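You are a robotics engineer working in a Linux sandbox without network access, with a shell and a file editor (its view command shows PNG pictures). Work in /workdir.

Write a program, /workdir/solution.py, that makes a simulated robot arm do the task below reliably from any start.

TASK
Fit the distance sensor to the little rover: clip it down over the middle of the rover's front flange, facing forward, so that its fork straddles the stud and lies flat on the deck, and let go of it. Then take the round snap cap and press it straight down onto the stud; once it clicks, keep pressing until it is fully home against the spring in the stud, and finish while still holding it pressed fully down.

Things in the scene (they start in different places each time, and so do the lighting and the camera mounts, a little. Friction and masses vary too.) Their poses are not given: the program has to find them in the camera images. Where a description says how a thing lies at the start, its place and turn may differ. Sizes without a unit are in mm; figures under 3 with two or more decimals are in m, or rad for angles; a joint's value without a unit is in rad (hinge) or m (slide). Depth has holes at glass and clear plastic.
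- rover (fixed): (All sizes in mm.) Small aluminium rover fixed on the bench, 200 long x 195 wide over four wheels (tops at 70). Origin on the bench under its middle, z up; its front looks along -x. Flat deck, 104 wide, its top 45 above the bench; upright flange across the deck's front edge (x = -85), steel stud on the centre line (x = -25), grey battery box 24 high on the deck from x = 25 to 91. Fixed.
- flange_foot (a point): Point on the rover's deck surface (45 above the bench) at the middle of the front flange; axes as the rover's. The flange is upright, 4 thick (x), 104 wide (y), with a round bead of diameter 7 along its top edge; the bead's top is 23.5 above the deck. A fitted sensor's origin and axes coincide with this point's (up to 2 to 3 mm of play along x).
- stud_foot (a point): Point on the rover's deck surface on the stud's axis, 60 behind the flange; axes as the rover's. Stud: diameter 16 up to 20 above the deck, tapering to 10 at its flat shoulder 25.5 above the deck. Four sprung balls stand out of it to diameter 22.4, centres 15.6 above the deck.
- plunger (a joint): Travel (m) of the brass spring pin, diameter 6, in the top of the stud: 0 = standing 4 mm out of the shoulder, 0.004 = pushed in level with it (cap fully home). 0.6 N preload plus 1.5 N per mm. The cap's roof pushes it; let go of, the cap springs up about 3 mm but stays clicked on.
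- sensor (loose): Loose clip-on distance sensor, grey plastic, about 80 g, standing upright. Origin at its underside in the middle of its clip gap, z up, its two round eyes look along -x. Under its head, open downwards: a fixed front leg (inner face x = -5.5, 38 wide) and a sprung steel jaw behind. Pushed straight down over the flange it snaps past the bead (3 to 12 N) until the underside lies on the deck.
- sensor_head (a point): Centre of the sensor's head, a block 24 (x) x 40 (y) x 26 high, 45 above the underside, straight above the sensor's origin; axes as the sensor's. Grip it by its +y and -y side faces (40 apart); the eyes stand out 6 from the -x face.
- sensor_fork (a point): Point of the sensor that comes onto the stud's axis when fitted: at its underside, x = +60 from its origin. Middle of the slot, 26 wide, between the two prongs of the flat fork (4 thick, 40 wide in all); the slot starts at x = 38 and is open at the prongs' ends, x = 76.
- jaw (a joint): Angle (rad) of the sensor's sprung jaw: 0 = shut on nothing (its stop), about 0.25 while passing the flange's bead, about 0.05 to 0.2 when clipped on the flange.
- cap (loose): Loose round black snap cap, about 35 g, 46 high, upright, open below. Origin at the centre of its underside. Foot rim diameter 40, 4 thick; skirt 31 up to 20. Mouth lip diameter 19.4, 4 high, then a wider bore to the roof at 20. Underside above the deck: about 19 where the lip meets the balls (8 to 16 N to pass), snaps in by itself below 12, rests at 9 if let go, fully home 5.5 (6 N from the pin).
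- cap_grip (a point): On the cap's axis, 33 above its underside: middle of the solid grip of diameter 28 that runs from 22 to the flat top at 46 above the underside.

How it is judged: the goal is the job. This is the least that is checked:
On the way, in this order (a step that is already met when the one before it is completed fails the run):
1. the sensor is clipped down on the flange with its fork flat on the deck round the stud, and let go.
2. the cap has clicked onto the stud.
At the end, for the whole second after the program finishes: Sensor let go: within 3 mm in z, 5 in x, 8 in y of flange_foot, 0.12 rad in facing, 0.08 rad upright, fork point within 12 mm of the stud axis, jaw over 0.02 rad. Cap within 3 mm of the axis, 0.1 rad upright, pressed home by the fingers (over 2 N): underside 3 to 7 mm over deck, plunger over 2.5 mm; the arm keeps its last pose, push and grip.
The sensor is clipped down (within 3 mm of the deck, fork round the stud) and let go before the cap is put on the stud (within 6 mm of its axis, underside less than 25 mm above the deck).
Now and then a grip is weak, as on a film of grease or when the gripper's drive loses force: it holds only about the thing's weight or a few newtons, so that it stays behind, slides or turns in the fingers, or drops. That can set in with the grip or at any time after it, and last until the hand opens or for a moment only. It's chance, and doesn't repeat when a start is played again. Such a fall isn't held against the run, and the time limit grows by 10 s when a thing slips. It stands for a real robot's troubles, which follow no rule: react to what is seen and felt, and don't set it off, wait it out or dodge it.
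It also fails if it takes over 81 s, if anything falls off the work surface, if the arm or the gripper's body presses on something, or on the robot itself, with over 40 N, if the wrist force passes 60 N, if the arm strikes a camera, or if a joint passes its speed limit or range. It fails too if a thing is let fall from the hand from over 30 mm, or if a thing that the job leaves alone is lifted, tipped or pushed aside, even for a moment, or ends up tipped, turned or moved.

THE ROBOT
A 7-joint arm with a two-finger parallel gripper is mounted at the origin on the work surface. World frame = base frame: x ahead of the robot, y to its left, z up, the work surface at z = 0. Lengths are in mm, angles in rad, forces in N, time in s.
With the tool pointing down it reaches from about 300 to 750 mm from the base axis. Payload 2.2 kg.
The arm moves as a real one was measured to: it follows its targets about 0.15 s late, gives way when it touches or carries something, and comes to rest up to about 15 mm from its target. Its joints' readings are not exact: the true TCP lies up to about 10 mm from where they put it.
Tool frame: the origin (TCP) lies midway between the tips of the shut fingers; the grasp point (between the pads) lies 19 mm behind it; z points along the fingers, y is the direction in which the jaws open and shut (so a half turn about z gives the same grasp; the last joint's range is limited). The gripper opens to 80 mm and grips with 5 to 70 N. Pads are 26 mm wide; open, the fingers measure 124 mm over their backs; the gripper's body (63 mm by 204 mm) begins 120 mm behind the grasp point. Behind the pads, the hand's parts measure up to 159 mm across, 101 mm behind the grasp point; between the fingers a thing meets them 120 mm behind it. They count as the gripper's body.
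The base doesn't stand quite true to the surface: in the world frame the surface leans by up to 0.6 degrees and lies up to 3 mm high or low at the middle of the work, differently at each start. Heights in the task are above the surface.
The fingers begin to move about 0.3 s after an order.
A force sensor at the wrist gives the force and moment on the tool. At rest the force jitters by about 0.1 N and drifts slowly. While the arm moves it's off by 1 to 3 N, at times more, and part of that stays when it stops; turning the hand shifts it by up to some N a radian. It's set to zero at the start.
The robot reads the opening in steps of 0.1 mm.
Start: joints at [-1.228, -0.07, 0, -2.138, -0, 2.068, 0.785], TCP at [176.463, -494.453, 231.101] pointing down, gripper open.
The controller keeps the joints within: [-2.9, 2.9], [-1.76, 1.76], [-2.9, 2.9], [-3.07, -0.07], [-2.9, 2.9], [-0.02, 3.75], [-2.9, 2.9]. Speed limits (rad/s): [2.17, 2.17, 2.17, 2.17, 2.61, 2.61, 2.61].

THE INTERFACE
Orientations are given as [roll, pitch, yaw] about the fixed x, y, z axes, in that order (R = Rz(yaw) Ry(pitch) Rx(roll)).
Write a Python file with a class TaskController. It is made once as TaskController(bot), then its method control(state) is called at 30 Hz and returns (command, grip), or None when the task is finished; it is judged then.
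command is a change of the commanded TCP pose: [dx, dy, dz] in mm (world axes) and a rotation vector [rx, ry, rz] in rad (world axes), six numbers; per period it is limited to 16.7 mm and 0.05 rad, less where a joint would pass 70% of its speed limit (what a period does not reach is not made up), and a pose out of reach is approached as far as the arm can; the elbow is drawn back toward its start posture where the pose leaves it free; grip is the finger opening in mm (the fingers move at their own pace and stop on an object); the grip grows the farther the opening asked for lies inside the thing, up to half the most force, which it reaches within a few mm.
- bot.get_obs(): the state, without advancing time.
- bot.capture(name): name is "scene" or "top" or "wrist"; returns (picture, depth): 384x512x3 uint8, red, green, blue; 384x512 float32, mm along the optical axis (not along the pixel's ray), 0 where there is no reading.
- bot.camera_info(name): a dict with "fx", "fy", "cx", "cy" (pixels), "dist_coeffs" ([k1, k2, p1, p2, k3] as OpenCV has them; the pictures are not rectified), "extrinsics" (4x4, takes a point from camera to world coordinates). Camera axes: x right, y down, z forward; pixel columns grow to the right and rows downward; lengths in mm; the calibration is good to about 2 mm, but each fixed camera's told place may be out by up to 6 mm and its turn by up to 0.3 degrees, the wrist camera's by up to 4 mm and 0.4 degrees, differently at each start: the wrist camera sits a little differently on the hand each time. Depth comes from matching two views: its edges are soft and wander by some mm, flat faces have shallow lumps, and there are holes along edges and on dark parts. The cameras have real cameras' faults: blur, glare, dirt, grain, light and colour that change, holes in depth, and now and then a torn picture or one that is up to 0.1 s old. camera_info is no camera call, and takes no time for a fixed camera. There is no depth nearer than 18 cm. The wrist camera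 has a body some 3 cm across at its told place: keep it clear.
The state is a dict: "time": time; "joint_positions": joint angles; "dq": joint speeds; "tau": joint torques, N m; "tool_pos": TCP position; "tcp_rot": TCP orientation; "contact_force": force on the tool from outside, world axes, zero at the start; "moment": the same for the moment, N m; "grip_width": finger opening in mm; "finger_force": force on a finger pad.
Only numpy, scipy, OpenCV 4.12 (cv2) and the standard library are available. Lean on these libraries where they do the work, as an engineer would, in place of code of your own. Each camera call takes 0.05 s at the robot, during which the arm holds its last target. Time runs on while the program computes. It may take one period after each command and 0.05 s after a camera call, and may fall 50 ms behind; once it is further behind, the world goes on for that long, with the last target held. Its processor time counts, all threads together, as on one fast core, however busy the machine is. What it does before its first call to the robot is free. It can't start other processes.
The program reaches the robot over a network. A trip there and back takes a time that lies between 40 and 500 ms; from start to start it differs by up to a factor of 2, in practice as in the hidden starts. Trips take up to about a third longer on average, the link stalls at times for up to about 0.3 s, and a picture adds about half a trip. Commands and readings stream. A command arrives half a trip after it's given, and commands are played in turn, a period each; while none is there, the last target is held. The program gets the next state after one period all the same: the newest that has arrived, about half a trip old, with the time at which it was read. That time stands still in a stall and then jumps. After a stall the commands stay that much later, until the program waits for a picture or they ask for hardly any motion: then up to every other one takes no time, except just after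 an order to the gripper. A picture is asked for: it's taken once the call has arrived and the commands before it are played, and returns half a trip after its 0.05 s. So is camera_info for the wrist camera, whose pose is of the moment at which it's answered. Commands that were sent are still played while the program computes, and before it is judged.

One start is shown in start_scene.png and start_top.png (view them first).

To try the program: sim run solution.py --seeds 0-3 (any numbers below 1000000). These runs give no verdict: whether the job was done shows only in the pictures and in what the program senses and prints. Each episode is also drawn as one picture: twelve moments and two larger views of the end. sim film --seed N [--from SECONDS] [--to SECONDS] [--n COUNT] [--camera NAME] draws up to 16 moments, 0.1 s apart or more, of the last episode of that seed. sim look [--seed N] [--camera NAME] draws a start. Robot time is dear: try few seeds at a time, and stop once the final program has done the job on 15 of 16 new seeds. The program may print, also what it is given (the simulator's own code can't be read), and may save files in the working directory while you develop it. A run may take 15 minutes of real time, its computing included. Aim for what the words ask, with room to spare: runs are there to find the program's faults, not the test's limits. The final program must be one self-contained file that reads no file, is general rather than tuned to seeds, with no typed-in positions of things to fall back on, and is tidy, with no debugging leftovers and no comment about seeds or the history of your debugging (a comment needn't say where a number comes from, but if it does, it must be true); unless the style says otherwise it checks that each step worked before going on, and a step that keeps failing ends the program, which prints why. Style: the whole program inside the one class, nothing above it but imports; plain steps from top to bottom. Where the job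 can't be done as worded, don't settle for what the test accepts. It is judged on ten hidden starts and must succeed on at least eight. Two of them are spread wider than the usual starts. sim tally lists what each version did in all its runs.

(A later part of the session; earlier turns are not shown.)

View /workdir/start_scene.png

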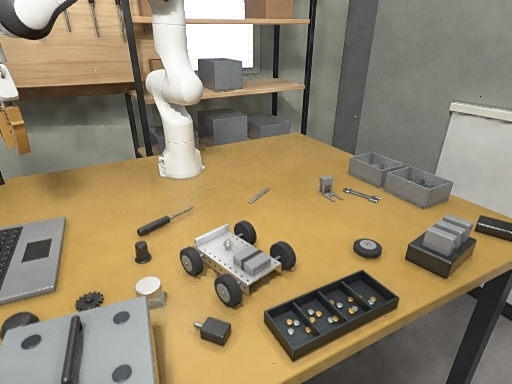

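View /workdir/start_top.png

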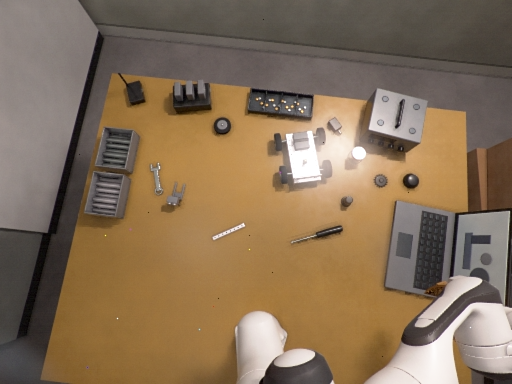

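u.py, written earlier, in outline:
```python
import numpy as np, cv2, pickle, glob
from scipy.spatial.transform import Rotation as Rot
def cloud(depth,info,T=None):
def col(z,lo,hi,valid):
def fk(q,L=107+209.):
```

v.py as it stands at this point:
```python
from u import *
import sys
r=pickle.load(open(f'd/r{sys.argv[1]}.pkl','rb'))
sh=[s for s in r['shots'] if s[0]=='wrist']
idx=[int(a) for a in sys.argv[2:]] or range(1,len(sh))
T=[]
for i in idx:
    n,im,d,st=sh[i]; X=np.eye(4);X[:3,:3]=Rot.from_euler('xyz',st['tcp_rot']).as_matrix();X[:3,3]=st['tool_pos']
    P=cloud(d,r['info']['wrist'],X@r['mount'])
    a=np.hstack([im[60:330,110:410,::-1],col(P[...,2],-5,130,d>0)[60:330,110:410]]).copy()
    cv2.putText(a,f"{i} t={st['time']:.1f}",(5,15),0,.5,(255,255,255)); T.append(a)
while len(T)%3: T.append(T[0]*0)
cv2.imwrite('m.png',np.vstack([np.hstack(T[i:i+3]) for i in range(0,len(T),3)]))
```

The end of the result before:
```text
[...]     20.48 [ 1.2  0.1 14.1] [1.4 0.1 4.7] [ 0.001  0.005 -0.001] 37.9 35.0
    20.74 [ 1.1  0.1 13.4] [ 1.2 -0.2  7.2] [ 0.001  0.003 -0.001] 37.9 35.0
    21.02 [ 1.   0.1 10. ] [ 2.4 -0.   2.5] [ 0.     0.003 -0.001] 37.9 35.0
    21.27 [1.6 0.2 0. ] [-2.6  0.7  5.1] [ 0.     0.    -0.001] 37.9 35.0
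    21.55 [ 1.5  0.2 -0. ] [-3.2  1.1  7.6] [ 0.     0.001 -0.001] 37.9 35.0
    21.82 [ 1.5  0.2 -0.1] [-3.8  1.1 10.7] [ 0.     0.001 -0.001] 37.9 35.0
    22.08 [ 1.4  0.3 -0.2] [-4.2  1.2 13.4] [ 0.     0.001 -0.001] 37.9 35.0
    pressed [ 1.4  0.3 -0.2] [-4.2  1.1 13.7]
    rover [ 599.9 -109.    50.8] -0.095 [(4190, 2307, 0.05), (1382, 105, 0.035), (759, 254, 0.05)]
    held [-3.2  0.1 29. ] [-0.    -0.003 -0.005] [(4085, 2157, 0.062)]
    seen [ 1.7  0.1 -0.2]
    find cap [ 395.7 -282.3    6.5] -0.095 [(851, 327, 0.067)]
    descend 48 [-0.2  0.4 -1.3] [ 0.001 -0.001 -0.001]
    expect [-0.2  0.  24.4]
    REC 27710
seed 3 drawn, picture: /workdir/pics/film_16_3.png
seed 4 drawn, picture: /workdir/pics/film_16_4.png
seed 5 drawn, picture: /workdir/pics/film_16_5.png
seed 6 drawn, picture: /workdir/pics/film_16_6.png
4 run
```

```bash
cd /workdir; cat > l.py <<'E'
from u import *
import sys
r=pickle.load(open(f'd/r{sys.argv[1]}.pkl','rb'));a,b=map(float,sys.argv[2:4]);k=int(sys.argv[4]) if len(sys.argv)>4 else 1
for st,c in [l for l in r['log'] if a<l[0]['time']<b][::k]:
    if c: print('%.2f'%st['time'],st['tool_pos'].round(1),c[0][:3].round(2),c[1],'%.1f %.1f'%(st['grip_width'],st['finger_force']),st['contact_force'].round(1))
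E
python3 l.py 23960 3.8 7.6 2; echo; python3 l.py 27710 28.8 32 2; python3 v.py 27710 6 7 8
```

View /workdir/m.png

```text
3.83 [ 543.1 -217.7   86.7] [ 0.22 -0.2  -1.5 ] 64 64.0 0.0 [ 0.6 -0.2  0.3]
3.88 [ 543.9 -218.3   87.4] [ 0.05 -0.06 -1.5 ] 64 64.0 0.0 [ 0.3 -0.1 -0.1]
3.97 [ 544.1 -218.8   87.5] [ 0.1  -0.05 -1.5 ] 64 64.0 0.0 [ 0.3 -0.2 -0.1]
3.97 [ 544.1 -218.8   87.5] [ 0.08 -0.04 -1.5 ] 64 64.0 0.0 [ 0.3 -0.2 -0.1]
3.97 [ 544.1 -218.8   87.5] [ 0.05 -0.03 -1.5 ] 64 64.0 0.0 [ 0.3 -0.2 -0.1]
3.97 [ 544.1 -218.8   87.5] [ 0.04 -0.02 -1.5 ] 64 64.0 0.0 [ 0.3 -0.2 -0.1]
4.23 [ 545.1 -219.3   79.8] [ 0.25 -0.23 -1.5 ] 64 64.0 0.0 [ 0.9 -0.3 -0.5]
4.30 [ 545.3 -219.3   78.4] [ 0.18 -0.18 -1.5 ] 64 64.0 0.0 [ 0.6 -0.2 -0.8]
4.37 [ 545.4 -219.6   77.9] [ 0.13 -0.1  -1.5 ] 64 64.0 0.0 [ 0.5 -0.1  0. ]
4.43 [ 545.6 -220.    77.1] [ 0.09 -0.03 -1.5 ] 64 64.0 0.0 [ 0.6 -0.5  0.5]
4.50 [ 545.7 -220.3   75.4] [ 0.08 -0.01 -1.5 ] 64 64.0 0.0 [ 0.5 -0.2  0.3]
4.57 [ 546.  -220.3   72.7] [ 0.07 -0.05 -1.5 ] 64 64.0 0.0 [0.4 0.5 0.1]
4.64 [ 546.4 -220.4   68.8] [ 0.05 -0.07 -1.5 ] 64 64.0 0.0 [ 0.8 -0.3 -0. ]
4.68 [ 546.7 -220.5   66.5] [ 0.01 -0.04 -1.5 ] 64 64.0 0.0 [ 0.9 -0.4 -0.2]
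4.77 [ 547.4 -221.    62. ] [-0.06  0.02 -1.5 ] 64 64.0 0.0 [ 0.8 -0.7  0.5]
4.83 [ 547.9 -221.4   58.6] [-0.09  0.06 -1.13] 64 64.0 0.0 [0.9 0.  0.7]
4.90 [ 548.3 -221.7   55.6] [-0.11  0.06 -0.83] 64 64.0 0.0 [ 0.8 -0.1  0. ]
4.97 [ 548.7 -221.8   52.7] [-0.12  0.05 -0.64] 64 64.0 0.0 [0.1 0.1 0. ]
5.03 [ 549.1 -221.9   49.9] [-0.15  0.05 -0.49] 64 64.0 0.0 [0.3 0.1 0. ]
5.09 [ 549.4 -222.1   47.4] [-0.16  0.06 -0.31] 64 64.0 0.0 [0.4 0.6 0.1]
5.17 [ 549.5 -222.2   44.1] [-0.16  0.08 -0.08] 64 64.0 0.0 [ 0.7  0.1 -0.1]
5.23 [ 549.4 -222.3   41. ] [-0.13  0.08  0.  ] 64 64.0 0.0 [ 0.8 -0.4 -0.4]
5.30 [ 549.3 -222.3   38.2] [-0.12  0.08  0.  ] 64 64.0 0.0 [0.5 0.  0. ]
5.38 [ 549.2 -222.4   35.7] [-0.12  0.08  0.  ] 64 64.0 0.0 [0.  0.1 0. ]
5.43 [ 549.2 -222.4   34.3] [-0.12  0.08  0.  ] 64 64.0 0.0 [ 0.2  0.2 -0.3]
5.50 [ 549.1 -222.5   33.3] [-0.11  0.09  0.  ] 64 64.0 0.0 [ 0.6 -0.1 -0. ]
5.56 [ 548.9 -222.6   32.8] [-0.09  0.1   0.  ] 64 64.0 0.0 [ 0.6  0.  -0. ]
5.62 [ 548.7 -222.7   32.6] [-0.07  0.11  0.  ] 64 64.0 0.0 [ 0.5 -0.   0.1]
5.70 [ 548.6 -222.8   32.4] [-0.07  0.12  0.  ] 64 64.0 0.0 [ 0.5 -0.2  0.3]
5.77 [ 548.5 -222.9   32.2] [-0.07  0.13  0.  ] 64 64.0 0.0 [ 0.5 -0.1  0.2]
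5.83 [ 548.4 -223.    32.1] [-0.06  0.13  0.  ] 64 64.0 0.0 [ 0.5 -0.2  0.2]
5.90 [ 548.2 -223.    32. ] [-0.04  0.13  0.  ] 64 64.0 0.0 [ 0.5 -0.2  0.2]
5.97 [ 548.  -223.1   31.8] [-0.02  0.14  0.  ] 64 64.0 0.0 [ 0.5 -0.2 -0. ]
6.03 [ 547.8 -223.2   31.7] [-0.01  0.14  0.  ] 64 64.0 0.0 [ 0.6 -0.2  0.1]
6.10 [ 547.7 -223.3   31.6] [-0.    0.15  0.  ] 64 64.0 0.0 [0.4 0.1 0.1]
6.17 [ 547.5 -223.3   31.5] [0.   0.15 0.  ] 64 64.0 0.0 [ 0.5  0.  -0.1]
6.23 [ 547.4 -223.4   31.4] [0.01 0.15 0.  ] 64 64.0 0.0 [ 0.5 -0.2  0.1]
6.30 [ 547.2 -223.4   31.3] [0.02 0.15 0.  ] 64 64.0 0.0 [ 0.5 -0.2  0.1]
6.36 [ 547.1 -223.5   31.3] [0.03 0.15 0.  ] 64 64.0 0.0 [ 0.3 -0.3  0.1]
6.43 [ 547.  -223.5   31.2] [0.04 0.16 0.  ] 64 64.0 0.0 [ 0.4 -0.4  0.1]
6.50 [ 546.9 -223.5   31.1] [0.04 0.16 0.  ] 64 64.0 0.0 [ 0.5 -0.1  0.1]
6.57 [ 546.9 -223.3   31.1] [0.03 0.13 0.  ] 64 64.0 0.0 [ 0.4 -0.1  0.3]
6.63 [ 547.  -223.1   31. ] [0.03 0.1  0.  ] 64 64.0 0.0 [ 0.5 -0.4  0.2]
6.70 [ 547.  -222.8   31. ] [0.02 0.08 0.  ] 64 64.0 0.0 [ 0.6 -0.4  0.1]
6.77 [ 547.1 -222.5   31. ] [0. 0. 0.] 30 64.0 0.0 [ 0.6 -0.3  0. ]
6.83 [ 547.1 -222.2   30.9] [0. 0. 0.] 30 64.0 0.0 [ 0.6 -0.2  0.1]
6.90 [ 547.2 -221.9   30.9] [0. 0. 0.] 30 64.0 0.0 [ 0.8 -0.1  0.1]
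6.97 [ 547.3 -221.6   30.8] [0. 0. 0.] 30 64.0 0.0 [ 0.8 -0.3  0.1]
7.03 [ 547.4 -221.3   30.8] [0. 0. 0.] 30 64.0 0.0 [ 0.5 -0.3  0.2]
7.11 [ 547.4 -221.    30.8] [0. 0. 0.] 30 64.0 0.0 [ 0.4 -0.3  0.1]
7.17 [ 547.4 -220.9   30.8] [0. 0. 0.] 30 64.0 0.0 [ 0.5 -0.4  0.1]
7.23 [ 547.5 -220.9   30.7] [0. 0. 0.] 30 64.0 0.0 [ 0.6 -0.3  0.1]
7.28 [ 547.5 -220.8   30.7] [0. 0. 0.] 30 64.0 0.0 [ 0.7 -0.3  0.1]
7.35 [ 547.5 -220.8   30.7] [0. 0. 0.] 30 63.3 0.0 [ 0.6 -0.3  0.2]
7.43 [ 547.5 -220.8   30.7] [0. 0. 0.] 30 57.1 0.0 [ 0.6 -0.2  0.1]
7.49 [ 547.5 -220.8   30.7] [0. 0. 0.] 30 51.5 0.0 [ 0.6 -0.2  0.1]
7.57 [ 547.5 -220.8   30.7] [0. 0. 0.] 30 44.1 0.0 [ 0.6 -0.2  0.2]

28.81 [ 395.9 -283.7   32.7] [-0.04  0.07 -0.14] 54 54.1 0.0 [-0.7 -0.1  0.2]
28.87 [ 396.  -283.6   32.7] [-0.03  0.06 -0.13] 54 54.1 0.0 [-0.5 -0.   0.1]
28.95 [ 396.1 -283.3   32.5] [-0.02  0.04 -0.12] 54 54.1 0.0 [-1.   0.2 -0. ]
29.02 [ 396.  -283.1   32.3] [-0.01  0.03 -0.09] 54 54.1 0.0 [-0.9  0.   0.1]
29.07 [ 395.9 -283.    32.2] [-0.    0.01 -0.07] 54 54.1 0.0 [-0.8  0.1 -0.2]
29.16 [ 395.8 -282.7   31.9] [0. 0. 0.] 18 54.1 0.0 [-0.8 -0.  -0.1]
29.23 [ 395.7 -282.5   31.6] [0. 0. 0.] 18 54.1 0.0 [-0.7 -0.2  0.2]
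29.29 [ 395.7 -282.4   31.4] [0. 0. 0.] 18 54.1 0.0 [-0.8 -0.3  0.2]
29.34 [ 395.6 -282.4   31.3] [0. 0. 0.] 18 54.1 0.0 [-0.8 -0.  -0.1]
29.42 [ 395.6 -282.3   31.1] [0. 0. 0.] 18 54.1 0.0 [-0.9 -0.1  0.1]
29.48 [ 395.7 -282.3   31. ] [0. 0. 0.] 18 54.1 0.0 [-0.8 -0.   0.1]
29.54 [ 395.7 -282.3   31. ] [0. 0. 0.] 18 54.1 0.0 [-0.8 -0.1  0.1]
29.60 [ 395.7 -282.3   31. ] [0. 0. 0.] 18 54.1 0.0 [-0.6 -0.1  0.1]
29.69 [ 395.8 -282.2   31. ] [0. 0. 0.] 18 48.5 0.0 [-0.9 -0.2  0. ]
29.74 [ 395.8 -282.2   31. ] [0. 0. 0.] 18 44.0 0.0 [-0.7 -0.2 -0.1]
29.82 [ 395.8 -282.2   31. ] [0. 0. 0.] 18 36.7 0.0 [-0.7 -0.2  0. ]
29.88 [ 395.8 -282.2   31. ] [0. 0. 0.] 18 30.0 0.0 [-0.8  0.1  0.1]
29.95 [ 395.9 -282.1   31. ] [0. 0. 0.] 18 24.8 35.0 [-0.6  0.1  0.1]
30.02 [ 395.9 -282.1   31. ] [0. 0. 0.] 18 24.8 35.0 [-0.8 -0.1  0.3]
30.07 [ 395.9 -282.1   31. ] [0. 0. 0.] 18 24.8 35.0 [-0.9  0.   0.4]
30.16 [ 395.9 -282.1   30.9] [0.   0.   0.56] 18 26.0 5.9 [-0.8 -0.1  0.3]
30.20 [ 395.9 -282.1   30.9] [0.   0.   2.24] 18 26.8 2.8 [-0.9 -0.   0. ]
30.27 [ 395.9 -282.1   30.9] [0.   0.   2.96] 18 27.0 2.4 [-0.8 -0.   0.2]
30.35 [ 395.9 -282.1   30.9] [0.   0.   2.72] 18 27.0 2.4 [-0.9 -0.2  0.2]
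30.43 [ 395.9 -282.1   30.9] [0.   0.   1.52] 18 27.0 2.4 [-1.  -0.2  0.3]
30.48 [ 395.9 -282.1   30.9] [0. 0. 0.] 18 27.0 2.4 [-0.9 -0.1  0.3]
30.52 [ 396.  -282.1   31. ] [0. 0. 0.] 18 27.0 2.4 [-1.  -0.  -0.3]
30.62 [ 397.4 -282.9   33.5] [0. 0. 0.] 18 26.8 2.4 [-1.3 -0.1 -1. ]
30.68 [ 399.6 -284.2   37.7] [0. 0. 0.] 18 26.7 2.4 [-1.3  1.1 -0.9]
30.76 [ 402.2 -285.9   43. ] [0. 0. 0.] 18 26.2 2.4 [-0.7 -0.4 -0.3]
```

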